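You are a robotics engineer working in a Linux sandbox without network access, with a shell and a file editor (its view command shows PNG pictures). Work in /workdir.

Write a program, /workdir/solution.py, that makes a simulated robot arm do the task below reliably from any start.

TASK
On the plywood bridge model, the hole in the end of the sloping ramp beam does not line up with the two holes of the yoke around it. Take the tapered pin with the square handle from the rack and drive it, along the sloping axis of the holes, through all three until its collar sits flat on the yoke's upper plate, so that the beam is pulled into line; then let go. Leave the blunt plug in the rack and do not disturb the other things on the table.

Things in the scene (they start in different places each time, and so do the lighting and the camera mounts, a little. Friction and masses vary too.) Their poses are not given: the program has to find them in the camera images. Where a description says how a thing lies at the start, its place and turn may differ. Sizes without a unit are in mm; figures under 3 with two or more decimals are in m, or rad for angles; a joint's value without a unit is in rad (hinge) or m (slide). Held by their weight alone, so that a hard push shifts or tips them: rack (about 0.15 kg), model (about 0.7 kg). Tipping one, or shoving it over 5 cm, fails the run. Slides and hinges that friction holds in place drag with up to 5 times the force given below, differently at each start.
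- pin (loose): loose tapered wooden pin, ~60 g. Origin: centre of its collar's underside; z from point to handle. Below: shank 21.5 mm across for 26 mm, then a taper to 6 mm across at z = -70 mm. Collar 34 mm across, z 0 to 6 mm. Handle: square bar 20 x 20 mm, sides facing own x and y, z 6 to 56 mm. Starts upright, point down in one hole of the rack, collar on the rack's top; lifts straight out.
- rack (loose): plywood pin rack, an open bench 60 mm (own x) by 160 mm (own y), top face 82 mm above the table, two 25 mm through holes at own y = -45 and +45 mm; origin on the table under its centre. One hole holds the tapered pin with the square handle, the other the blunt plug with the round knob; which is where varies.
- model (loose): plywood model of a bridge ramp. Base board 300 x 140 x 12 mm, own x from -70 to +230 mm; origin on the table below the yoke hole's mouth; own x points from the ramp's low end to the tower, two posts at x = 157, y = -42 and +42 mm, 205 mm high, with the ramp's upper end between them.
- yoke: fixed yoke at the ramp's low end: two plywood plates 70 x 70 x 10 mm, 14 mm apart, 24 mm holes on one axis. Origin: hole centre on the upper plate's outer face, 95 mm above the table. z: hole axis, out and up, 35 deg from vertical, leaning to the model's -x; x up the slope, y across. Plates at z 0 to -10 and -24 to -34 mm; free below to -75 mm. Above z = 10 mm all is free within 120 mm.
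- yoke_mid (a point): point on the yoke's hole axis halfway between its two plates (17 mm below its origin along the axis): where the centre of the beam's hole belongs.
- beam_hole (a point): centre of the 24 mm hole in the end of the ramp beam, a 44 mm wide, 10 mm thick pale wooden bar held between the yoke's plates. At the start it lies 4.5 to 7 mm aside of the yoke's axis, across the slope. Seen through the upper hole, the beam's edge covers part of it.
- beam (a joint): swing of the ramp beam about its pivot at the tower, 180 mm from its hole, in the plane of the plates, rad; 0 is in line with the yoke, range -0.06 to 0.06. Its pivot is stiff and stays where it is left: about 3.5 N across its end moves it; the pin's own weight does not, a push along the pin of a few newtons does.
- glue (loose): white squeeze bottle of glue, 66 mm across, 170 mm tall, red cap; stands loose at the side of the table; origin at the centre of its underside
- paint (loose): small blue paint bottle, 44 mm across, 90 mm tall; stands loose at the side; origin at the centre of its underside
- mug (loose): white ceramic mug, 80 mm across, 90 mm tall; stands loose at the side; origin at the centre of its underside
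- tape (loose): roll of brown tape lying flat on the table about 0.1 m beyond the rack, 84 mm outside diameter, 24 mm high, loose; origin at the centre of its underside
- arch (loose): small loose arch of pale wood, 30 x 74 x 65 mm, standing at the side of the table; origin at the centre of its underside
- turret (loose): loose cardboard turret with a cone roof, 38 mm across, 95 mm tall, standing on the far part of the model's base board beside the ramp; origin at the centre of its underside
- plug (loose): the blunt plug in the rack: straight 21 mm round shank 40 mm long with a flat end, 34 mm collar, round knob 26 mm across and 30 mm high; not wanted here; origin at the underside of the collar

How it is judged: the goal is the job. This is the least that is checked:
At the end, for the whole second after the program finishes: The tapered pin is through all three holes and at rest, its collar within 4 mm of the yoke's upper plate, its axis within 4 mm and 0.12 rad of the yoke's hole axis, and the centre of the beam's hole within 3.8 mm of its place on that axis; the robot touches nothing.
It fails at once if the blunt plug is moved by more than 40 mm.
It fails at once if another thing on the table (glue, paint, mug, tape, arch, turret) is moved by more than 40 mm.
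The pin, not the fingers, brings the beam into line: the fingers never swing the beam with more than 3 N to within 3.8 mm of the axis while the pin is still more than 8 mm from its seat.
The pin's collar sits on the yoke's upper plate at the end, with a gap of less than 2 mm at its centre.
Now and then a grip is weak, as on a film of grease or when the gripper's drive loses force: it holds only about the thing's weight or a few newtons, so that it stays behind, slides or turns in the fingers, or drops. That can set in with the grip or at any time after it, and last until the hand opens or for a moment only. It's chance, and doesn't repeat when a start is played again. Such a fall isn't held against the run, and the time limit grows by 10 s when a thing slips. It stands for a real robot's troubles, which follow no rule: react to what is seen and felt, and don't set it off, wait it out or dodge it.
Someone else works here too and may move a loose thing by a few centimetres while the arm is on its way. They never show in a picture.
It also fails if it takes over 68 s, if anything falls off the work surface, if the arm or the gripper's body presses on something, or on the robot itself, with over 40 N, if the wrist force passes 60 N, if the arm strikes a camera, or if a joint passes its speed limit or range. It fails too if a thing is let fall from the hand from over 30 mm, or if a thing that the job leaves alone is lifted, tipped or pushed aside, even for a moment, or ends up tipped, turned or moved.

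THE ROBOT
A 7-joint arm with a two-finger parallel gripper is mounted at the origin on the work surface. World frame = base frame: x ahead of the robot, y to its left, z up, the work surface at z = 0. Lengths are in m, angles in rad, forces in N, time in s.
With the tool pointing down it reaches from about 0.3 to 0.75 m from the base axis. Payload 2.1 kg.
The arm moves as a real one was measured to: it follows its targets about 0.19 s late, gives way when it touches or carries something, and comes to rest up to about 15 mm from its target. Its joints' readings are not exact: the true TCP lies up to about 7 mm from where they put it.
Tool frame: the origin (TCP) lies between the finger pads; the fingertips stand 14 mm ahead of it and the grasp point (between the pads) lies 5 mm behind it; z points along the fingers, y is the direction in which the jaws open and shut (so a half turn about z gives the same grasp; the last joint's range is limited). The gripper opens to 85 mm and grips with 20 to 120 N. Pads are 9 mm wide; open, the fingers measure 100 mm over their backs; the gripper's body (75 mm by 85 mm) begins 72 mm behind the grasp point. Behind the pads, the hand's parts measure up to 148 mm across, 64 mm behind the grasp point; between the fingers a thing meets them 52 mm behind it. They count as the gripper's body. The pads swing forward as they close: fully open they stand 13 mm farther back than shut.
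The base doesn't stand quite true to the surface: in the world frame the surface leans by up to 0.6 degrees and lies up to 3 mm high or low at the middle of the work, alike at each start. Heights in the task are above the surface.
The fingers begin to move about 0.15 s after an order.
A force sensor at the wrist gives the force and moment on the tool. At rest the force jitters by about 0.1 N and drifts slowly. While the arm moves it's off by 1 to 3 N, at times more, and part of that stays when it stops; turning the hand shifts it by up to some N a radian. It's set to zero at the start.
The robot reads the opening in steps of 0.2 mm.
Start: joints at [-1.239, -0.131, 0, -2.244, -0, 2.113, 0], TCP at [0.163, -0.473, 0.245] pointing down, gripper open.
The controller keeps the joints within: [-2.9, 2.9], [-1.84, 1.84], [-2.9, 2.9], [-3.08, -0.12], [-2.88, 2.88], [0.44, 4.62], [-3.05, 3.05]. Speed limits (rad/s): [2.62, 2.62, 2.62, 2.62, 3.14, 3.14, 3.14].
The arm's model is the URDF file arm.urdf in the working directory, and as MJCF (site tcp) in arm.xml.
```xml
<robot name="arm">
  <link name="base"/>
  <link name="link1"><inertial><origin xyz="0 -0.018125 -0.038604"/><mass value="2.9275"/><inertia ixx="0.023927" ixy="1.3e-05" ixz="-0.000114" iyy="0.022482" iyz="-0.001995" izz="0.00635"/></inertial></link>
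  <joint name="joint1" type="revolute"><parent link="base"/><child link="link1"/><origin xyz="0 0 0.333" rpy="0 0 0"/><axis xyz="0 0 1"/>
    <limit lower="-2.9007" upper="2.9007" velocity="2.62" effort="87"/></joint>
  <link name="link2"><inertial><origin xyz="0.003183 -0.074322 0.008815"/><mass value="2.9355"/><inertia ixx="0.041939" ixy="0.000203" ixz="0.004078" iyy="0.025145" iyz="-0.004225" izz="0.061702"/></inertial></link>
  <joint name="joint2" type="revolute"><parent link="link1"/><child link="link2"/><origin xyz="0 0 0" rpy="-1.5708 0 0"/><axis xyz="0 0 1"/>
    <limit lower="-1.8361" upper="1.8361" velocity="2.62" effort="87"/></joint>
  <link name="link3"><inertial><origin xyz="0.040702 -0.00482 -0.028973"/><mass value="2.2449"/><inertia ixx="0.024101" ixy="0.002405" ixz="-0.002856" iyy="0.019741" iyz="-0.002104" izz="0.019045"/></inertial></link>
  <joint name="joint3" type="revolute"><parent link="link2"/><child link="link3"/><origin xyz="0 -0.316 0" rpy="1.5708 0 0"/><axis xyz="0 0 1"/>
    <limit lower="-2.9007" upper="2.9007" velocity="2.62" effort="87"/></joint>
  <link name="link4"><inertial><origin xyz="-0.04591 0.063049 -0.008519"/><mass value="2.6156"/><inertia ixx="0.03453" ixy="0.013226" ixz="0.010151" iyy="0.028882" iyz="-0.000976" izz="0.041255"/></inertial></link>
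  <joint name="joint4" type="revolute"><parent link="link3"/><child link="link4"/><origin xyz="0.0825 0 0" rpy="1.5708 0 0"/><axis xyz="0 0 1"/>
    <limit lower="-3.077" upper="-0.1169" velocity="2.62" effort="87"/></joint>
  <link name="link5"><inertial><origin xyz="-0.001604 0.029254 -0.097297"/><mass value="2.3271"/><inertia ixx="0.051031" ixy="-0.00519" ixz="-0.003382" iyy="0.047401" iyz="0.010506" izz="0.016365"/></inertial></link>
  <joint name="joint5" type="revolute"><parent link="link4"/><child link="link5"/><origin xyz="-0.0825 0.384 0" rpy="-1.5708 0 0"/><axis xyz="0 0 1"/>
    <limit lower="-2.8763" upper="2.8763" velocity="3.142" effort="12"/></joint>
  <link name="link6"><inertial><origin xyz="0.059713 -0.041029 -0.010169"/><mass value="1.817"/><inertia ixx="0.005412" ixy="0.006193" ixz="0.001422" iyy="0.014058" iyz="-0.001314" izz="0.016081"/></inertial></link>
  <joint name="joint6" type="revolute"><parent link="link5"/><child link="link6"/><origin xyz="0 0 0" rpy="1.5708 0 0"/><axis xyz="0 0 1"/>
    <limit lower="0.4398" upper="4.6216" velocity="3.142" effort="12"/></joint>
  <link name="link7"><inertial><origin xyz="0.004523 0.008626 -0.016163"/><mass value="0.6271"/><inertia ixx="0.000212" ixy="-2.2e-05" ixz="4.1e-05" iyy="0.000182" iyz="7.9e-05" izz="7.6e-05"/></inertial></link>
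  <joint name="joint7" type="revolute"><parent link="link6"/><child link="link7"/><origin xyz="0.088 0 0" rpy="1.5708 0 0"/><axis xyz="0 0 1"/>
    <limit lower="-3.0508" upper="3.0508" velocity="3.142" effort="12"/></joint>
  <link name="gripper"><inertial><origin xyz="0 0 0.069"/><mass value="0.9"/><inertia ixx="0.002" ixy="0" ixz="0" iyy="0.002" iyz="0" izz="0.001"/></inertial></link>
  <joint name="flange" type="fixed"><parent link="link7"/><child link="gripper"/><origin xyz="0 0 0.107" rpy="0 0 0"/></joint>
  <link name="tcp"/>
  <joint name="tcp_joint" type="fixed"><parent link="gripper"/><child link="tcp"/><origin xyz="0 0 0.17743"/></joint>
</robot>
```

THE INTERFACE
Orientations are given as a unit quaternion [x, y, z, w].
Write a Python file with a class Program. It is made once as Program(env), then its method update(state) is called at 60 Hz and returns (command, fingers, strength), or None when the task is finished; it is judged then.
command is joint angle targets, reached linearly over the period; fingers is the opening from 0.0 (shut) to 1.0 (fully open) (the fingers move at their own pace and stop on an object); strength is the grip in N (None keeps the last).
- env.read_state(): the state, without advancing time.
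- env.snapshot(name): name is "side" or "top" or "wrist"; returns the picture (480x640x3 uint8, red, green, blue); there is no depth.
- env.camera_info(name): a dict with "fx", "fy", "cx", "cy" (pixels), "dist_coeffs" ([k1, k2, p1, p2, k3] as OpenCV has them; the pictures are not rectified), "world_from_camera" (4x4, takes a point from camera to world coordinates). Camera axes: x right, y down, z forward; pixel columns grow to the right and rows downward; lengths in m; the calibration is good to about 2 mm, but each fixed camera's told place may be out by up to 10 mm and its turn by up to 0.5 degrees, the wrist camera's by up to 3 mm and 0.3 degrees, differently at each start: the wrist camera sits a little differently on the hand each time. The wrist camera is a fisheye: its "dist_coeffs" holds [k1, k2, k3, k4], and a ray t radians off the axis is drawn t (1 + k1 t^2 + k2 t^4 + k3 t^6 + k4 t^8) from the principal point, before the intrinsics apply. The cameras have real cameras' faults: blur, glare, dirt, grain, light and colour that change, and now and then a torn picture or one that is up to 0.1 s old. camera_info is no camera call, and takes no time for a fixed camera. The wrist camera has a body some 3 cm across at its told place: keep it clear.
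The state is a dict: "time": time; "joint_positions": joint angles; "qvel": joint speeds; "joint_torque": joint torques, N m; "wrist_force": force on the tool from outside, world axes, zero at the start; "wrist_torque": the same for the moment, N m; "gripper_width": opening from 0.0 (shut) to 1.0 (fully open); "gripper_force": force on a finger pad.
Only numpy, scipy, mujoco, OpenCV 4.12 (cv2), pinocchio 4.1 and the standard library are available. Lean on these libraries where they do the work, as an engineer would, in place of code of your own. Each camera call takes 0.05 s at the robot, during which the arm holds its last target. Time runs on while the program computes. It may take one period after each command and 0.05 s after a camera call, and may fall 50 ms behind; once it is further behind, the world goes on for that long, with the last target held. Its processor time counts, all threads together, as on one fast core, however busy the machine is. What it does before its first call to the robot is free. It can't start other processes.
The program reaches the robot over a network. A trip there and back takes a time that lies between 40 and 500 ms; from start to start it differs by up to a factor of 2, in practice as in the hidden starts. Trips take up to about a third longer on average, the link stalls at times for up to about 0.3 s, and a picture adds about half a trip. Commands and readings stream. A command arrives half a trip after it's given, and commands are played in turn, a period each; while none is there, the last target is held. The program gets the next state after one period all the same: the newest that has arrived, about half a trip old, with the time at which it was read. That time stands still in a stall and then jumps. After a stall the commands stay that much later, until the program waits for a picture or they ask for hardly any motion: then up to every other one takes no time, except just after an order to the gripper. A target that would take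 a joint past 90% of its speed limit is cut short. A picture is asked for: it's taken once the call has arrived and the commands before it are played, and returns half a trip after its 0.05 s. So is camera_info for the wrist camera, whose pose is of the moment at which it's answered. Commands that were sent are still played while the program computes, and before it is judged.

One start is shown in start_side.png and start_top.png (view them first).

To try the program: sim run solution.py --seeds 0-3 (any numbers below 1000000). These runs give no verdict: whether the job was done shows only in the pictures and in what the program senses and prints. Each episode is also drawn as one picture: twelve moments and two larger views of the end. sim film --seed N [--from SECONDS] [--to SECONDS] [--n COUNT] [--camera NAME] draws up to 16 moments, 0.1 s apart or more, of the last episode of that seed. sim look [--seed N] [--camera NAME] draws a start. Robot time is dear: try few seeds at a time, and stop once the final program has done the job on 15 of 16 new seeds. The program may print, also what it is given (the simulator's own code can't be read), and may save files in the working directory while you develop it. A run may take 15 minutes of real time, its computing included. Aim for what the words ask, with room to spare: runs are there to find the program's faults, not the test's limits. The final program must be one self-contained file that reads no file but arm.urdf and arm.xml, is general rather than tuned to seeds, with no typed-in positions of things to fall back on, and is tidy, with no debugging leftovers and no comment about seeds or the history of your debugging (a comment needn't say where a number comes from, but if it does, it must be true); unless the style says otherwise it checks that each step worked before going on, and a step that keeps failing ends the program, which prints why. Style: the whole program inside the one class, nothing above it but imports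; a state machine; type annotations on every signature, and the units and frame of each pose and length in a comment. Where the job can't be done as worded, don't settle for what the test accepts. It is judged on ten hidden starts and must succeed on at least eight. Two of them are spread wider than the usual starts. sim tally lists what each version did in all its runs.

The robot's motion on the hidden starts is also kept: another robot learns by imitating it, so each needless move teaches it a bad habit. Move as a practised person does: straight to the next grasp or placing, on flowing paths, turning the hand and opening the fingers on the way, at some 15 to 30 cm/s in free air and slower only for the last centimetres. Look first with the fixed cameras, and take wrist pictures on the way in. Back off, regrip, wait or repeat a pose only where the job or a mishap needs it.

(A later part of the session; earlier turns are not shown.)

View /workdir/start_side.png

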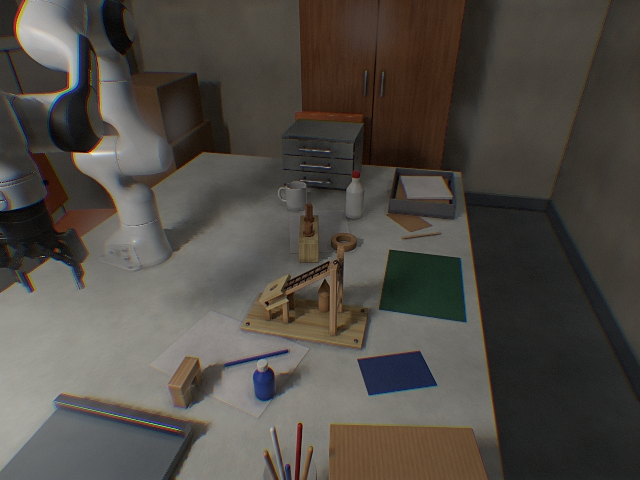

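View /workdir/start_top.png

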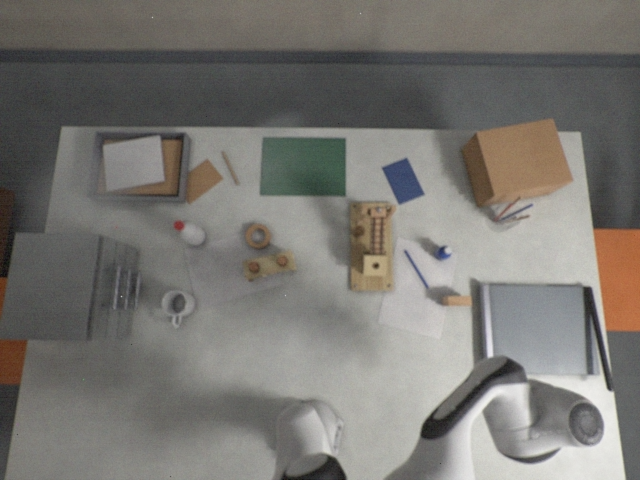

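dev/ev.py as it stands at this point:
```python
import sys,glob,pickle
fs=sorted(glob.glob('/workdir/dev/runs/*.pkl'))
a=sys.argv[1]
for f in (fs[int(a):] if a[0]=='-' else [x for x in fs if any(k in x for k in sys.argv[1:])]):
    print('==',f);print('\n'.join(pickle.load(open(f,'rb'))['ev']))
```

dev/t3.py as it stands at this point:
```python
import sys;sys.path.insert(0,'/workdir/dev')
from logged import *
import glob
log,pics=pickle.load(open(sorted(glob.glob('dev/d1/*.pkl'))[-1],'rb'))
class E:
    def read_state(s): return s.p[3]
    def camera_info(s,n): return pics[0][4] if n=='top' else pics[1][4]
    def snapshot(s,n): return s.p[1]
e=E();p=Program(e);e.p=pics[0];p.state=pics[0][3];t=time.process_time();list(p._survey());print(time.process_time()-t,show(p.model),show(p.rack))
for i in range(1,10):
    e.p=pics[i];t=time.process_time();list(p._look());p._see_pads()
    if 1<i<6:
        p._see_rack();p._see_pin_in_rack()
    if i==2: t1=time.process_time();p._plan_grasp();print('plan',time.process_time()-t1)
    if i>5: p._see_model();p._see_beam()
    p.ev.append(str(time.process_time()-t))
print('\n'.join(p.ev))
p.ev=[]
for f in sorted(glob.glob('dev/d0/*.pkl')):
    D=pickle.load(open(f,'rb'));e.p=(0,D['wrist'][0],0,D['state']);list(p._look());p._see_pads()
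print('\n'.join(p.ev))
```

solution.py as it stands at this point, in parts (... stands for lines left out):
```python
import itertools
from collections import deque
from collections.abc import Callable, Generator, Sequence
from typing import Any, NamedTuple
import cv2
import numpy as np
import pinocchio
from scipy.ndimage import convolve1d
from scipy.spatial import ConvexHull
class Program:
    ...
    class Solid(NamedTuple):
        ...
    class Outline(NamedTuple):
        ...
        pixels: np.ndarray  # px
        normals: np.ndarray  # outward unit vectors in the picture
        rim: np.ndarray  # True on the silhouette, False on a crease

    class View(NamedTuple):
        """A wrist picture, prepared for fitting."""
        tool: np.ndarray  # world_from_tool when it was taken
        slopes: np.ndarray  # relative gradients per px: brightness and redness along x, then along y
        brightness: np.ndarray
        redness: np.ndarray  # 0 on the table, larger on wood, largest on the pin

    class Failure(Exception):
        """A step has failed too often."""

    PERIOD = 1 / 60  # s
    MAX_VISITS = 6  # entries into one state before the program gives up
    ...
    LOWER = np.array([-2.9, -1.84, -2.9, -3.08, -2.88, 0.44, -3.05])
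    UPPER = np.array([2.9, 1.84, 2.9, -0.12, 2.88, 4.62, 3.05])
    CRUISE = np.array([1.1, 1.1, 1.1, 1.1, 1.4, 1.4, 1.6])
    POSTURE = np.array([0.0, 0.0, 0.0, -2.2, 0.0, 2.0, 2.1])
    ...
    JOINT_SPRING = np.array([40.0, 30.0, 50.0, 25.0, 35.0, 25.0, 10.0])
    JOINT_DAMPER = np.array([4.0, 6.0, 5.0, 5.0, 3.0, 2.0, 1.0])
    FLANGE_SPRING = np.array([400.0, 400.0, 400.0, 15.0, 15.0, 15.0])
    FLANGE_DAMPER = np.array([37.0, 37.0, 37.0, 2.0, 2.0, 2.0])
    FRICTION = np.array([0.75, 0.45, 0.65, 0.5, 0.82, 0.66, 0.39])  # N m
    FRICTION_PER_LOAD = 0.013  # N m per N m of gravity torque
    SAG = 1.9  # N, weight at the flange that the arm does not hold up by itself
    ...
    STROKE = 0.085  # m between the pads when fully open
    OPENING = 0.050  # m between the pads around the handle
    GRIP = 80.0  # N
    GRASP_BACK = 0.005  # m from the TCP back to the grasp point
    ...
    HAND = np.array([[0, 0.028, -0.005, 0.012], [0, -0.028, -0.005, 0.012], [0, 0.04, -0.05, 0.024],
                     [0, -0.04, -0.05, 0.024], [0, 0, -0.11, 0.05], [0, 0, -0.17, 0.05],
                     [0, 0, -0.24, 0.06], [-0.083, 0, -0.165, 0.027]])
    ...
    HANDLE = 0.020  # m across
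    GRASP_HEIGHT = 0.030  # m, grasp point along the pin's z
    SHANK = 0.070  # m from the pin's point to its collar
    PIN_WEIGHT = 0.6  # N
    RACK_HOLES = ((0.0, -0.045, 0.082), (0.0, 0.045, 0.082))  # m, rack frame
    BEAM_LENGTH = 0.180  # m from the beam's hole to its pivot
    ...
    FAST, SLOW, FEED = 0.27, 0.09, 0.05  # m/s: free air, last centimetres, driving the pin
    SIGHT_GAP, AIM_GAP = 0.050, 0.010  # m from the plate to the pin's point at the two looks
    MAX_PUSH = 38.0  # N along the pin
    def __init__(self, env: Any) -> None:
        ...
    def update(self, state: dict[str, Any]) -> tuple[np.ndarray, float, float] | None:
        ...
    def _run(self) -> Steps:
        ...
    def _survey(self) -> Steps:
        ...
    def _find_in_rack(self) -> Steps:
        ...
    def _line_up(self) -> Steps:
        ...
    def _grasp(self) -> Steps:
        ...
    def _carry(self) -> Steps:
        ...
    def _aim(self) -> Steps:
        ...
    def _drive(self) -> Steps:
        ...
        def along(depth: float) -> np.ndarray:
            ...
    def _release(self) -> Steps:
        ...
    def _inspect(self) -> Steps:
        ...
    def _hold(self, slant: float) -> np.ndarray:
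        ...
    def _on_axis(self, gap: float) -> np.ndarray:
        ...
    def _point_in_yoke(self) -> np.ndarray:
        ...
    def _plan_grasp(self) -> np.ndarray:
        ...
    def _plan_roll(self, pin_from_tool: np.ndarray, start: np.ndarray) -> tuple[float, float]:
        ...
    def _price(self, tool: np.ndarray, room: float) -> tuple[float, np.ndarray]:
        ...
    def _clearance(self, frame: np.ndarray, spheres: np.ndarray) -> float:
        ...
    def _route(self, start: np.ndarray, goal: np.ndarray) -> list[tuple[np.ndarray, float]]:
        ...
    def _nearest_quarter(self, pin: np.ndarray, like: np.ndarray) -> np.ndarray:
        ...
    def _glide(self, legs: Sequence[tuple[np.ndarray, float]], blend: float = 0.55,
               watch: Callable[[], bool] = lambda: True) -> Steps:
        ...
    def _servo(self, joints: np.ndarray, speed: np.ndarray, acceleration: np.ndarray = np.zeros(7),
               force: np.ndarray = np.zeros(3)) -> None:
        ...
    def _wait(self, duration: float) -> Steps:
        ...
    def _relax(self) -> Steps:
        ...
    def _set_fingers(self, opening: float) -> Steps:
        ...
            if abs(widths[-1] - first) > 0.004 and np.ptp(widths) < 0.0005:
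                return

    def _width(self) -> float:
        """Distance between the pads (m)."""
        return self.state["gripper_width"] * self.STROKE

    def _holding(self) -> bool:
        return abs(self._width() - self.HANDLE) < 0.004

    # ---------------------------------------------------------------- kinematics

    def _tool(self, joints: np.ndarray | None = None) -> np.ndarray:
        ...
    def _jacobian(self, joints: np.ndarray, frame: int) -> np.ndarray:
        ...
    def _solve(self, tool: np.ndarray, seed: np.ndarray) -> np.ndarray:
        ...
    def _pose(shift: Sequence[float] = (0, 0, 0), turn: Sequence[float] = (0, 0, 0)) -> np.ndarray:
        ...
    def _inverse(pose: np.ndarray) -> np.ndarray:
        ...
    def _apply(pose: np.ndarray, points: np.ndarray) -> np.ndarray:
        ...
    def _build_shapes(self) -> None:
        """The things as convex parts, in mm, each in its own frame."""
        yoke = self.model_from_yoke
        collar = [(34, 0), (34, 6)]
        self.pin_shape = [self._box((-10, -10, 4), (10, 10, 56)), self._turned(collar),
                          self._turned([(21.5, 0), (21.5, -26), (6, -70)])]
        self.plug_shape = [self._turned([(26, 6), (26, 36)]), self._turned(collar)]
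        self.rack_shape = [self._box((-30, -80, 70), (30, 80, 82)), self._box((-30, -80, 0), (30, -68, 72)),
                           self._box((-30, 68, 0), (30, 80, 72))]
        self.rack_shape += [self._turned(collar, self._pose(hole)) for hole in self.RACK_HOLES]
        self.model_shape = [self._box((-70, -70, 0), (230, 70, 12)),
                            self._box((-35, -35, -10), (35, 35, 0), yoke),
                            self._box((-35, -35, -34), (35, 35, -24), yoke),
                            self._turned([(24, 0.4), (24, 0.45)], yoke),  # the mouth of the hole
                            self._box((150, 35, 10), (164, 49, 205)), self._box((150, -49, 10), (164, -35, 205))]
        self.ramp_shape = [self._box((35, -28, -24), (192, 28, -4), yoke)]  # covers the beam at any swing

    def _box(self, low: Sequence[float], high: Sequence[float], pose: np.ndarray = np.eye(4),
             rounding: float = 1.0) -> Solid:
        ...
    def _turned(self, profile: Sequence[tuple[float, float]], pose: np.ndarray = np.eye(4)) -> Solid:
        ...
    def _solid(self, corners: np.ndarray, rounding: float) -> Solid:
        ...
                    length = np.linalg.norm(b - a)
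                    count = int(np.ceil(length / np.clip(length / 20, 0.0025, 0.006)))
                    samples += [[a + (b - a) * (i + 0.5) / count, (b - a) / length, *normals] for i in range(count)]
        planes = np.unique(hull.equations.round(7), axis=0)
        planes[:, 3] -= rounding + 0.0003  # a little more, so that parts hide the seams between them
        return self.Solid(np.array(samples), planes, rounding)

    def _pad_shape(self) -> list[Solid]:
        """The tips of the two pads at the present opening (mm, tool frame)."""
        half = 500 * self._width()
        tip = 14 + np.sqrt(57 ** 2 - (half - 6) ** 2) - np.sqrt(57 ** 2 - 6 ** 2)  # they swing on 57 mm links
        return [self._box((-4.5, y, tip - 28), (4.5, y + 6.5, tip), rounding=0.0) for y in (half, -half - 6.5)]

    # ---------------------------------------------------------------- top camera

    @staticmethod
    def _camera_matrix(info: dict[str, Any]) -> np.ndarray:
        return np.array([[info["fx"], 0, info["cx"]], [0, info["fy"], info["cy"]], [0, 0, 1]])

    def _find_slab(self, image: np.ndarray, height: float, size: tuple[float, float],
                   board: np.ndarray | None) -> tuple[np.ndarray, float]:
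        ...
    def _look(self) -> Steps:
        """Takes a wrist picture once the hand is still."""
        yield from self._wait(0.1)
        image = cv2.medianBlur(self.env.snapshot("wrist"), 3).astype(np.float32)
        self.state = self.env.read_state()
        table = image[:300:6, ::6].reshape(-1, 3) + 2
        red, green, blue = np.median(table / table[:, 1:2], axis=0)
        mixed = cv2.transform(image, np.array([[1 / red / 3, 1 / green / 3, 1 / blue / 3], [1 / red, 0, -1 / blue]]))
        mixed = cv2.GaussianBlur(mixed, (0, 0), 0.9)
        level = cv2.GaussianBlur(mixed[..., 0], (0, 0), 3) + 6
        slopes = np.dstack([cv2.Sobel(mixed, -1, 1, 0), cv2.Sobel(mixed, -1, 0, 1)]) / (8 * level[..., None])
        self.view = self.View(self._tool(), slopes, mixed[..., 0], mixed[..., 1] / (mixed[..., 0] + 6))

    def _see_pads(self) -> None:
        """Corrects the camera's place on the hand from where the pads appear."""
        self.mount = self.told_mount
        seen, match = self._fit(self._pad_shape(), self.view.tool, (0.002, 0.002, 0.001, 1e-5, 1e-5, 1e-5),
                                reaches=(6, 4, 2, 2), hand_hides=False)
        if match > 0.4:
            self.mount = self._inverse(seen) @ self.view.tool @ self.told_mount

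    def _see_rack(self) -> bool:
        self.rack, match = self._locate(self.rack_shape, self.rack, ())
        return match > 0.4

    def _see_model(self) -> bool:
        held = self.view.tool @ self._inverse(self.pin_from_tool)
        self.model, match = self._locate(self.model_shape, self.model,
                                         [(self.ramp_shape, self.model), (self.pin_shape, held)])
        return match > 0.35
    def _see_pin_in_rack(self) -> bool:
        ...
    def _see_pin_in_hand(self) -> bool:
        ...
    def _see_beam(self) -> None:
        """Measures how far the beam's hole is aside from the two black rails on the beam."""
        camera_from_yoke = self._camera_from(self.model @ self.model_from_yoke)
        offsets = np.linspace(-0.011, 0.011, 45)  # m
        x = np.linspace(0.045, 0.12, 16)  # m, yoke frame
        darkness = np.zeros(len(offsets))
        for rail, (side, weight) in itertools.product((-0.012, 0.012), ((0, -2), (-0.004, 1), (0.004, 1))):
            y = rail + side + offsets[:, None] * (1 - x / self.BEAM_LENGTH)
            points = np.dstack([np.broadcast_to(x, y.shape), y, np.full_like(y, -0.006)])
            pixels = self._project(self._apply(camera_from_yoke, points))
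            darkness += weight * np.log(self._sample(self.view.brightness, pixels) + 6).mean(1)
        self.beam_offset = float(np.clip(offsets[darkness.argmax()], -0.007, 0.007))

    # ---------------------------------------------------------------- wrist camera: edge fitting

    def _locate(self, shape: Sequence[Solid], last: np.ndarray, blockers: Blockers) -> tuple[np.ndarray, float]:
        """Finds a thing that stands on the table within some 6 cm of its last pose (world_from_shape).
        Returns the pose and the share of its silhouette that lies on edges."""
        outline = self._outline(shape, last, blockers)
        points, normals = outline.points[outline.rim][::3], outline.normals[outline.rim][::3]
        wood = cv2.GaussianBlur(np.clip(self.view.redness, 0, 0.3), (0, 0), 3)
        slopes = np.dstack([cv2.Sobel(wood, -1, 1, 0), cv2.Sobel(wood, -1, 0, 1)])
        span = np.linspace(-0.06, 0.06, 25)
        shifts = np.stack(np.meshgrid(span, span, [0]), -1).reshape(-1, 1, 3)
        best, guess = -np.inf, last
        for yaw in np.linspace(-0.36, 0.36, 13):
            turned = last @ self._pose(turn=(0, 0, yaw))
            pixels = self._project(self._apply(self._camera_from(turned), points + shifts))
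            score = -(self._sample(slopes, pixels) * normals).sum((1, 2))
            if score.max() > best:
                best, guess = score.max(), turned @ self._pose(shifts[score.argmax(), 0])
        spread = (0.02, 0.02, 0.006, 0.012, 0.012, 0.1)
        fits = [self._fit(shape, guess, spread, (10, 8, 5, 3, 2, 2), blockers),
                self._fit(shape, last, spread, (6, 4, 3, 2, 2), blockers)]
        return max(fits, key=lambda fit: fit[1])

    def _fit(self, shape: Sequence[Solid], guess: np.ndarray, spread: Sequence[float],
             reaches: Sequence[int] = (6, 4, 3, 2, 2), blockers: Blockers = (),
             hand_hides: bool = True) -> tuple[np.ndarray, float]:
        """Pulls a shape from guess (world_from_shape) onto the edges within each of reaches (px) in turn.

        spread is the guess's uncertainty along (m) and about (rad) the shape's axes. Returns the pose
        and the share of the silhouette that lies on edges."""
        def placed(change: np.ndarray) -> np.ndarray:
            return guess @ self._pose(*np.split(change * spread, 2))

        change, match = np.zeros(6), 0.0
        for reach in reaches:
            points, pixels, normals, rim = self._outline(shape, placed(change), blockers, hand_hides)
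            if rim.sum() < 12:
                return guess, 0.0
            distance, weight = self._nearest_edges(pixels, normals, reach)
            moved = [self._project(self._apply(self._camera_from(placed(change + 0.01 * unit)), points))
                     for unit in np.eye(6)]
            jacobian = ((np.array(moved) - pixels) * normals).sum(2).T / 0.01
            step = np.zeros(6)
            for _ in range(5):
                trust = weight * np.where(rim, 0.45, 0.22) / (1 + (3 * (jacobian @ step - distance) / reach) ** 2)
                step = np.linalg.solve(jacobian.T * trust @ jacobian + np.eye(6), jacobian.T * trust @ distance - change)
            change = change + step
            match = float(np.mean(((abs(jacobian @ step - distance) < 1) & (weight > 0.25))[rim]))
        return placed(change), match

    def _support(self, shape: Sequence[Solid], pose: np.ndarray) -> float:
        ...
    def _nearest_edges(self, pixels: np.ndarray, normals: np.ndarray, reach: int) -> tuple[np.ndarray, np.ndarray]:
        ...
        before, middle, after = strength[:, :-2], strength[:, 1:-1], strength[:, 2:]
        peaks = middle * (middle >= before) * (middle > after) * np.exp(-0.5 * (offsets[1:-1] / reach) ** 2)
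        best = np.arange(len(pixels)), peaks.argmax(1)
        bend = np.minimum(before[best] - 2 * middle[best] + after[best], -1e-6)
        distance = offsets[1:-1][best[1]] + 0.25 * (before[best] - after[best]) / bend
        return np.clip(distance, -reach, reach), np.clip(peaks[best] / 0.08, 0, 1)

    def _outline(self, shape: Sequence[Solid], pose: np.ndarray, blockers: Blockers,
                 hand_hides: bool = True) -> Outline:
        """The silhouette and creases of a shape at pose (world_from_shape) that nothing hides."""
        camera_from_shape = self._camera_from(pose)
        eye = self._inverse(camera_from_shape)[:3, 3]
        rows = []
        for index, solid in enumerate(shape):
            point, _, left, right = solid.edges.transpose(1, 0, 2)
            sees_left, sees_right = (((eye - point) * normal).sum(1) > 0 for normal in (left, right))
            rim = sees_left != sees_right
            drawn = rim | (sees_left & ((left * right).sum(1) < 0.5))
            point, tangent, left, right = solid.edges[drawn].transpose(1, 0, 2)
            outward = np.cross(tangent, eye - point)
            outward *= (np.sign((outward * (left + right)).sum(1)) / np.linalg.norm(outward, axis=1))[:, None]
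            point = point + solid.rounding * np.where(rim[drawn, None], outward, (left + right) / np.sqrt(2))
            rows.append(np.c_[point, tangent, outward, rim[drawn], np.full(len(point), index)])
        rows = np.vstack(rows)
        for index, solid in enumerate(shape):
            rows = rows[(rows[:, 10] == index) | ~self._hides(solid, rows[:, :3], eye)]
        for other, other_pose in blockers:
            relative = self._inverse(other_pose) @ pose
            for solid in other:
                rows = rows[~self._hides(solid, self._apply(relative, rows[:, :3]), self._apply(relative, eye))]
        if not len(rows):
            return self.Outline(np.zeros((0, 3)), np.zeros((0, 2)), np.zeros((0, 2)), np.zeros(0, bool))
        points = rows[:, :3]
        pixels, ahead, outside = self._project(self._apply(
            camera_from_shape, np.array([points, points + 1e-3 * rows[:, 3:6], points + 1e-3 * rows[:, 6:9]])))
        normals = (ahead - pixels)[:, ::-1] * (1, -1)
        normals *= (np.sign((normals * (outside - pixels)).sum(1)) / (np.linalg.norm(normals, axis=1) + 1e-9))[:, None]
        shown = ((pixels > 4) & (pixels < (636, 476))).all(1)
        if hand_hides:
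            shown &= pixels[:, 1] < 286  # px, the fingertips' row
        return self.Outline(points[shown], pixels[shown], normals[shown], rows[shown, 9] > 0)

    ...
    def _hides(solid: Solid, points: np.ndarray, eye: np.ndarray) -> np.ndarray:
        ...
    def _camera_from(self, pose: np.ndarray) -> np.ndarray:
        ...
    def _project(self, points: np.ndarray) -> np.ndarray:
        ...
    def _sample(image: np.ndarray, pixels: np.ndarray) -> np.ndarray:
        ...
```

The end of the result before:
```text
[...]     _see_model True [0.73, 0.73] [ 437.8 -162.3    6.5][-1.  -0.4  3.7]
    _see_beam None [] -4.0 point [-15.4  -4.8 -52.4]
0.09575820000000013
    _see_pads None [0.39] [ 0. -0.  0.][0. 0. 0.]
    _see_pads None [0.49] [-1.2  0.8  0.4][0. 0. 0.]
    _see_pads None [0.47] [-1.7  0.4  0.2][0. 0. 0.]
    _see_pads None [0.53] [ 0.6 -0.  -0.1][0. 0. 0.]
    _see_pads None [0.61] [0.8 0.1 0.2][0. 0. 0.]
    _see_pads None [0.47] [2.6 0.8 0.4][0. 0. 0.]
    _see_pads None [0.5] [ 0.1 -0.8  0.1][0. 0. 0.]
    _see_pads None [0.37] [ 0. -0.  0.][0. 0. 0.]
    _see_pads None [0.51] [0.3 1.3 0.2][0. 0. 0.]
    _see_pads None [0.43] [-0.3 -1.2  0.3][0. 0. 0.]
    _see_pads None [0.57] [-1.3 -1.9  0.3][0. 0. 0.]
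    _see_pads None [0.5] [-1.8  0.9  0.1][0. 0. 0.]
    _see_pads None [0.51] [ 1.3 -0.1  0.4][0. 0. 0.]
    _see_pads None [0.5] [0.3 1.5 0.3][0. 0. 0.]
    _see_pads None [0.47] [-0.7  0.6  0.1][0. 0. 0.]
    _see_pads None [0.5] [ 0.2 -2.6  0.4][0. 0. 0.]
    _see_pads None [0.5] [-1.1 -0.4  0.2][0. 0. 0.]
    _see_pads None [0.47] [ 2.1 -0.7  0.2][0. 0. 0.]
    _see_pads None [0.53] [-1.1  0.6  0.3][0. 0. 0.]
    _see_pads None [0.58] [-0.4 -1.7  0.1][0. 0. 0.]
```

```bash
cd /workdir; python - <<'E'
s=open('solution.py').read()
a=s.index("    def _pad_shape");b=s.index("    # ---------------------------------------------------------------- top camera")
s=s[:a]+'''    def _hand_shape(self) -> list[Solid]:
        """The two pads, the two linkages behind them and the palm, at the present opening (mm, tool frame)."""
        half = 500 * self._width()
        tip = 14 + np.sqrt(57 ** 2 - (half - 6) ** 2) - np.sqrt(57 ** 2 - 6 ** 2)  # the pads swing on 57 mm links
        sides = (np.eye(4), self._pose(turn=(0, 0, np.pi)))
        pads = [self._box((-4.5, half, tip - 36), (4.5, half + 6.5, tip), side, 0.0) for side in sides]
        links = [self._box((-12, half + 1, -100), (12, 75, tip - 24), side) for side in sides]
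        return pads + links + [self._box((-14, -45, -100), (38, 45, -58))]

'''+s[b:]
s=s.replace("self._fit(self._pad_shape(), self.view.tool,","self._fit(self.view.hand[:2], self.view.tool,")
s=s.replace('''        slopes: np.ndarray  # relative''','''        hand: list["Program.Solid"]  # the hand's shape then
        slopes: np.ndarray  # relative''')
s=s.replace("self.View(self._tool(), slopes, mixed[..., 0], mixed[..., 1] / (mixed[..., 0] + 6))","self.View(self._tool(), self._hand_shape(), slopes, mixed[..., 0],\n                              mixed[..., 1] / (mixed[..., 0] + 6))")
s=s.replace('''        if hand_hides:
            shown &= pixels[:, 1] < 286  # px, the fingertips' row
''','')
s=s.replace("for other, other_pose in blockers:","for other, other_pose in [*blockers, (self.view.hand[0 if hand_hides else 2:], self.view.tool)]:")
open('solution.py','w').write(s)
E
cat >> dev/logged.py <<'E'
def draw(p,im,items,f=3,crop=None):
    v=cv2.resize((np.clip(im[...,::-1]/np.percentile(im,99),0,1)**.7*255).astype(np.uint8),None,fx=f,fy=f,interpolation=cv2.INTER_CUBIC)
    for it in items:
        sh,T=it[:2];_,uv,n,sil=p._outline(sh,T,it[2] if len(it)>2 else (),sh[0] is not p.view.hand[0])
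        for u,s in zip(uv,sil): cv2.circle(v,tuple(np.round((u+.5)*f-.5).astype(int)),1,(0,255,0) if s else (255,128,0),-1)
    if crop: x,y,w,h=crop;v=v[y*f:(y+h)*f,x*f:(x+w)*f]
    return v
def grid(a,n):
    a=list(a)
    while len(a)%n: a.append(a[0]*0)
    return np.vstack([np.hstack(a[i:i+n]) for i in range(0,len(a),n)])
E
python - <<'E'
s=open('/workdir/dev/t3.py').read()
s=s.replace("for i in range(1,10):","V=[]\nfor i in range(1,10):").replace("    p.ev.append(str(","    if i in (2,3,4,5): V.append(draw(p,e.p[1],[(p.pin_shape[:2],p.pin),(p.view.hand[:2],p.view.tool)],4,(220,190,220,170)))\n    p.ev.append(str(")
s=s[:s.index("p.ev=[]")]+"cv2.imwrite('pics/a.png',grid(V,2))"
open('/workdir/dev/t3.py','w').write(s)
E
OMP_NUM_THREADS=1 python dev/t3.py
```

View /workdir/pics/a.png

```text
0.21461246900000003 [ 435.2 -170.6    0. ][0. 0. 4.] [560.  70.   0.][  0.   0. -24.]
plan 0.0077040999999999915
0.18 _survey
    -> ('find_in_rack', '') err [  74.8 -472.6 -503.9] w 85.1
    _see_pads None [0.6] [ 0.8 -0.   0.1][0. 0. 0.]
0.02411956000000004
    _see_pads None [0.57] [-2.3 -1.7 -0. ][0. 0. 0.]
    _see_rack True [0.8, 0.52] [569.3  73.7   3.5][ -0.7  -0.1 -23.5]
    _see_pin_in_rack True [0.9] [551.1  34.3  85.7][ -0.8  -0.6 -24.3]
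0.13657943000000006
    _see_pads None [0.55] [-1.1 -0.4  0.7][0. 0. 0.]
    _see_rack True [0.77, 0.77] [567.1  72.7   1.9][ -0.8   0.  -23.5]
    _see_pin_in_rack True [0.75] [549.3  32.3  84.5][-0.5  0.4 61.3]
0.13981666999999998
    _see_pads None [0.76] [-0.5 -0.5  0.5][0. 0. 0.]
    _see_rack True [0.7, 0.71] [566.5  72.2   2.3][ -0.9  -0.4 -23.4]
    _see_pin_in_rack True [0.8] [548.1  32.1  84.6][-0.7  0.2 57.9]
0.12354792000000003
    _see_pads None [0.67] [-0.  -0.5  0.4][0. 0. 0.]
    _see_rack True [0.82, 0.82] [567.4  72.6   2.6][ -0.5  -0.3 -23.6]
    _see_pin_in_rack True [0.88] [549.2  32.2  84.7][-0.5  0.  58.1]
0.1228523800000001
    _see_pads None [0.37] [ 0. -0.  0.][0. 0. 0.]
    _see_model True [0.77, 0.7] [ 438.3 -165.2    6.4][-0.8 -0.2  3.7]
    _see_beam None [] -5.0 point [-10.5  -3.   53.1]
0.12394223000000015
    _see_pads None [0.39] [ 0. -0.  0.][0. 0. 0.]
    _see_model True [0.74, 0.74] [ 438.1 -163.8    6.9][-1.1 -0.4  3.7]
    _see_beam None [] -5.0 point [-15.6  -6.1  10.1]
0.11084483
    _see_pads None [0.35] [ 0. -0.  0.][0. 0. 0.]
    _see_model True [0.74, 0.74] [ 438.  -163.9    7. ][-1.1 -0.5  3.7]
    _see_beam None [] -5.0 point [-9.4 -8.8  9.4]
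0.1107745
    _see_pads None [0.37] [ 0. -0.  0.][0. 0. 0.]
    _see_model True [0.74, 0.74] [ 437.9 -162.3    6.4][-1.  -0.4  3.7]
    _see_beam None [] -4.0 point [-15.4  -4.8 -52.3]
0.10942694000000008
```

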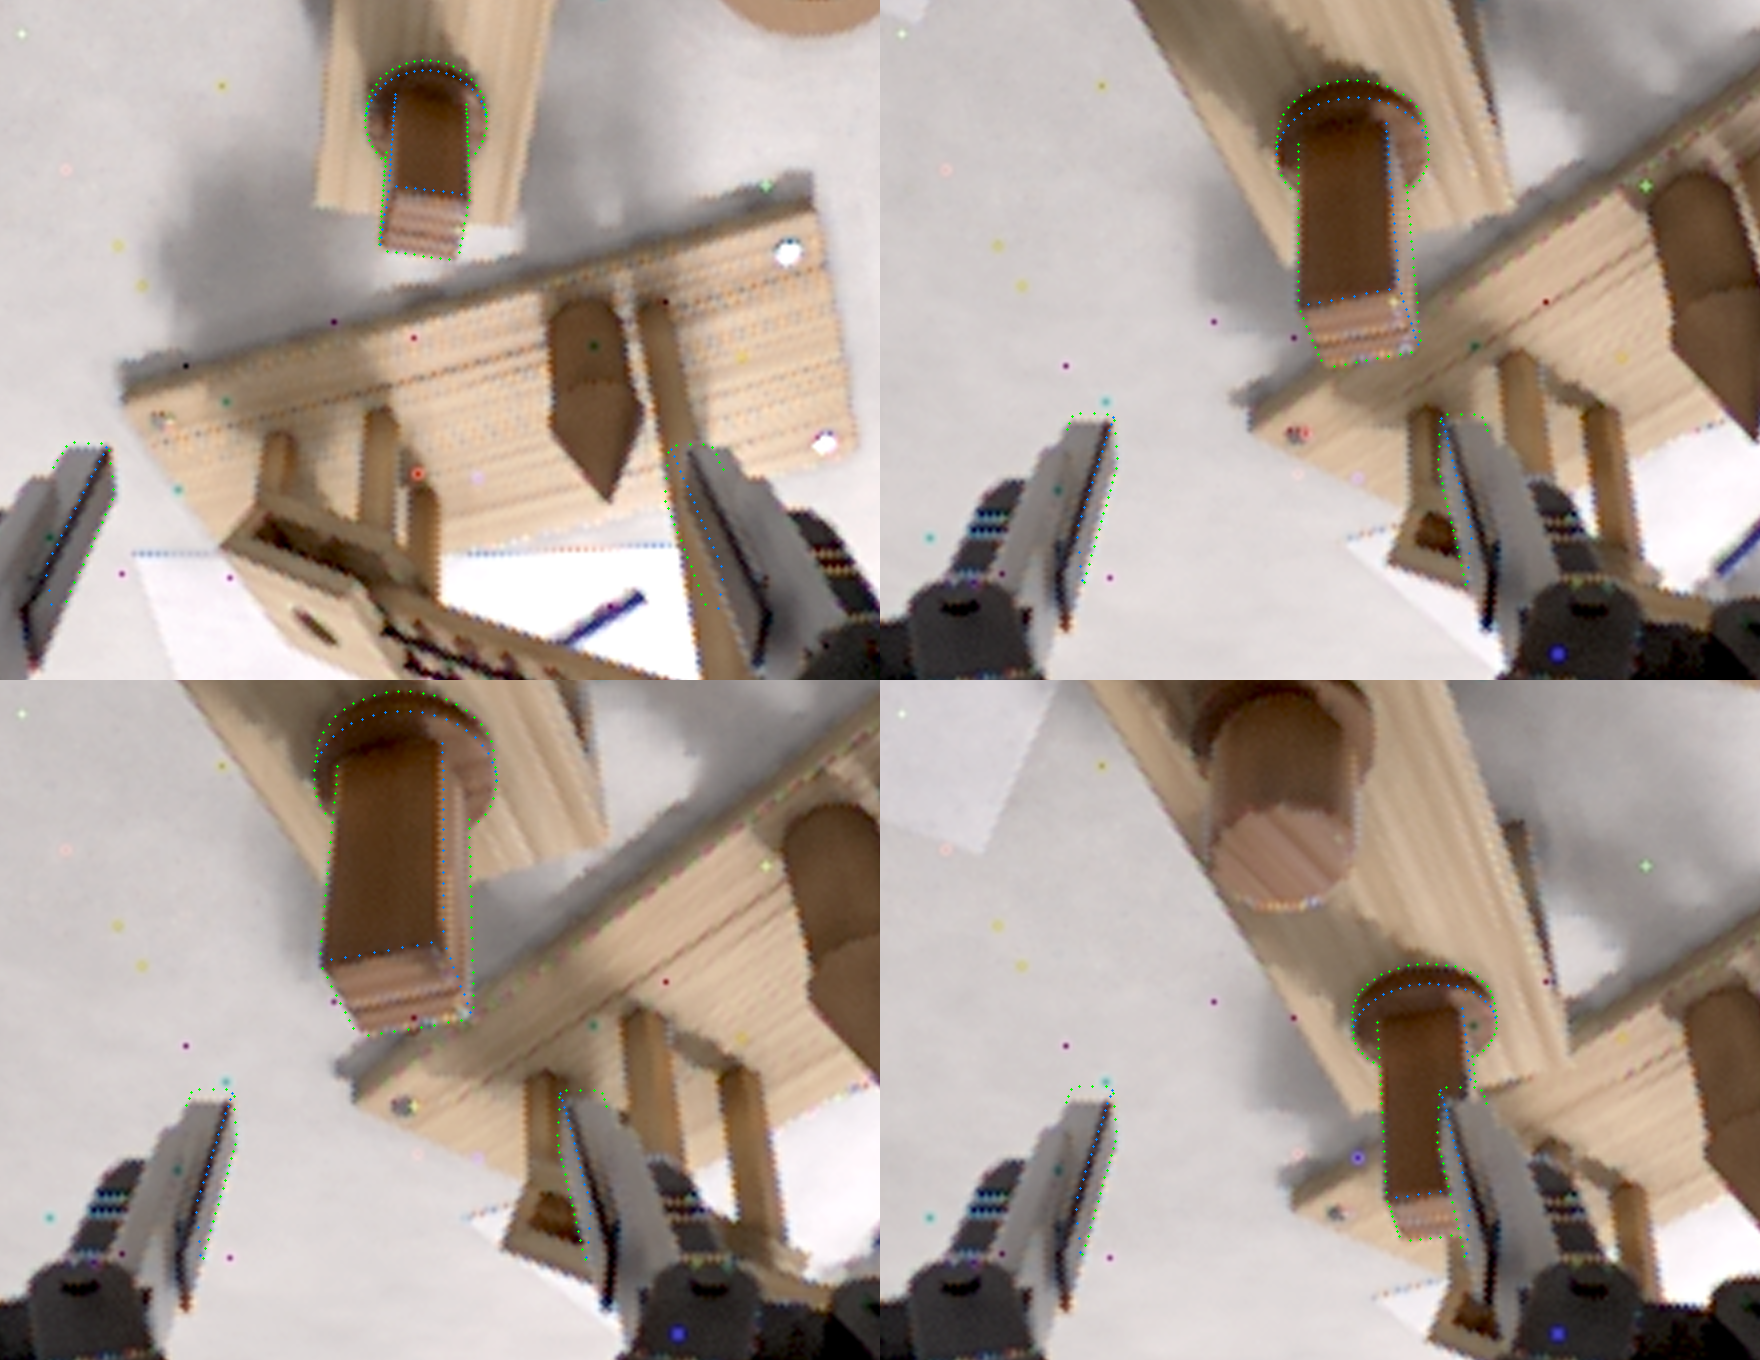

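```bash
cd /workdir; python - <<'E'
s=open('solution.py').read()
a=s.index("    def _see_pads");b=s.index("    def _see_rack")
s=s[:a]+'''    def _see_pads(self) -> None:
        """Corrects the camera's sideways place on the hand from the dark facings of the two pads."""
        self.mount = self.told_mount
        offsets = np.linspace(-0.006, 0.006, 61)  # m along the tool's y
        z = self._fingertip() - np.linspace(0.002, 0.024, 14)
        left, right = (self._darkness(self.view.tool, (-0.0045, side * (self._width() / 2 + 0.0005)
                                                       + offsets[:, None], z), 0.0013) for side in (1, -1))
        both = np.where(abs(offsets[:, None] - offsets) < 0.002, left[:, None] + right, -np.inf)
        shift = offsets[list(np.unravel_index(both.argmax(), both.shape))].mean()
        self.mount = self._pose((0, -np.clip(shift, -0.004, 0.004), 0)) @ self.told_mount

'''+s[b:]
a=s.index("        camera_from_yoke = self._camera_from(");b=s.index("        self.beam_offset = float(np.clip(")
s=s[:a]+'''        offsets = np.linspace(-0.011, 0.011, 45)  # m along the yoke's y
        x = np.linspace(0.045, 0.12, 16)
        aside = offsets[:, None] * (1 - x / self.BEAM_LENGTH)
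        darkness = sum(self._darkness(self.model @ self.model_from_yoke, (x, rail + aside, -0.006), 0.004)
                       for rail in (-0.012, 0.012))
'''+s[b:]
s=s.replace('''    # ---------------------------------------------------------------- wrist camera: edge fitting
''','''    def _darkness(self, frame: np.ndarray, lines: tuple[Any, Any, Any], flank: float) -> np.ndarray:
        """How much darker each line is than its flanks, flank (m) to either side along y.

        lines holds x, y and z (m) in frame (world_from_frame), broadcast to one row per line."""
        points = np.dstack(np.broadcast_arrays(*lines))
        left, middle, right = (
            np.log(self._sample(self.view.brightness, self._project(
                self._apply(self._camera_from(frame), points + (0, y, 0)))) + 6) for y in (flank, 0, -flank))
        return (np.minimum(left, right) - middle).mean(1)

    # ---------------------------------------------------------------- wrist camera: edge fitting
''')
s=s.replace('''        half = 500 * self._width()
        tip = 14 + np.sqrt(57 ** 2 - (half - 6) ** 2) - np.sqrt(57 ** 2 - 6 ** 2)  # the pads swing on 57 mm links
''','''        half, tip = 500 * self._width(), 1000 * self._fingertip()
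''')
s=s.replace('''    def _holding(self)''','''    def _fingertip(self) -> float:
        """The fingertips' z (m, tool frame). The pads swing back on their links as they open."""
        return 0.014 + np.sqrt(0.057 ** 2 - (self._width() / 2 - 0.006) ** 2) - np.sqrt(0.057 ** 2 - 0.006 ** 2)

    def _holding(self)''')
s=s.replace("(self.view.hand[0 if hand_hides else 2:], self.view.tool)","(self.view.hand, self.view.tool)")
s=s.replace("blockers: Blockers = (),\n             hand_hides: bool = True)","blockers: Blockers = ())").replace("blockers, hand_hides)","blockers)").replace("blockers: Blockers,\n                 hand_hides: bool = True)","blockers: Blockers)")
s=s.replace("self._box((-10, -10, 4), (10, 10, 56))","self._box((-10, -10, 4), (10, 10, 56), rounding=1.5)")
open('solution.py','w').write(s)
s=open('dev/logged.py').read()
s=s.replace(",sh[0] is not p.view.hand[0])",")")
open('dev/logged.py','w').write(s)
E
sed -i 's/,(p.view.hand\[:2\],p.view.tool)//' dev/t3.py; OMP_NUM_THREADS=1 python dev/t3.py | grep -E "pads|beam|Err"; sim run dev/logged.py --seeds 3; python dev/ev.py -1
```

```text
    _see_pads None [] [ 0.  -0.3  0. ][0. 0. 0.]
    _see_pads None [] [ 0.  -0.2  0. ][0. 0. 0.]
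    _see_pads None [] [ 0.  -0.1  0. ][0. 0. 0.]
    _see_pads None [] [ 0.  -0.3  0. ][0. 0. 0.]
    _see_pads None [] [ 0.  -0.2  0. ][0. 0. 0.]
    _see_pads None [] [ 0.  -0.2  0. ][0. 0. 0.]
    _see_beam None [] -5.0 point [-10.5  -2.8  53.1]
    _see_pads None [] [ 0.  -0.2  0. ][0. 0. 0.]
    _see_beam None [] -5.0 point [-15.7  -5.9  10.1]
    _see_pads None [] [ 0.  -0.1  0. ][0. 0. 0.]
    _see_beam None [] -5.0 point [-9.5 -8.7  9.4]
    _see_pads None [] [ 0.  -0.1  0. ][0. 0. 0.]
    _see_beam None [] -4.0 point [-15.5  -4.7 -52.4]
seed 3: ran (18.11 s, 0.7 s of it while the program computed)
  peaks (forces smoothed over 0.04 s; joint_speed as a share of its limit): {'wrist_N': 34.3, 'joint_speed': 0.36}
  printed:
    The pin is seated.
    log 020112.37 delay 0.24
seed 3 drawn, picture: /workdir/pics/film_22_3.png
1 run
== /workdir/dev/runs/020112.37.pkl
0.00 _survey
    -> ('find_in_rack', '') err [0. 0. 0.] w 85.1
0.00 _find_in_rack
    _see_pads None [] [ 0. -0. -0.][0. 0. 0.]
    _see_rack True [0.78, 0.78] [567.5  72.6   3.8][ -0.7  -0.5 -23.4]
    _see_pin_in_rack True [0.92] [548.9  32.2  86.2][ -0.6  -0.9 -22.9]
    -> ('line_up', '') err [-0.5  0.5 -0.2] w 50.1
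4.17 _line_up
    _see_pads None [] [ 0.  -0.3 -0. ][0. 0. 0.]
    _see_rack True [0.73, 0.73] [566.7  73.8   3.6][ -0.8  -0.6 -23.4]
    _see_pin_in_rack True [0.62] [548.   33.3  86.2][ -0.4  -0.4 -22.9]
    -> ('grasp', '') err [ 0.6 -0.2 -0.3] w 50.1
5.53 _grasp
    -> ('carry', '') err [0.8 0.1 0.5] w 17.9
7.14 _carry
    -> ('aim', '') err [13.4  3.2  6.6] w 17.9
9.56 _aim
    _see_pin_in_hand True [0.78] [ 1.5 -0.3 28. ][-174.3   -1.7  -43.5]
    _see_model True [0.81, 0.82] [ 436.7 -169.     5.2][-1.2  0.1  3.6]
    _see_beam None [] -6.0 point [-8.6 -7.8 43.6]
    -> ('aim', '') err [-3.4 -2.1  3.6] w 17.9
10.73 _aim
    _see_pin_in_hand True [0.72] [ 0.7 -0.5 29.2][-173.7   -5.3  -41.6]
    _see_model True [0.79, 0.79] [ 437.1 -168.4    4.5][-1.2 -0.2  3.7]
    _see_beam None [] -6.0 point [-2.3 -3.7  9.7]
    -> ('drive', '') err [-0.1 -0.6  0.2] w 17.9
11.08 _drive
    -> ('release', '') err [ 0.8  0.2 -0. ] w 17.9
14.95 _release
    -> ('inspect', '') err [ 7.9 -2.  -8. ] w 50.1
16.38 _inspect
    -> ('done', '') err [ 1.2 -1.3 -0.8] w 50.1
```

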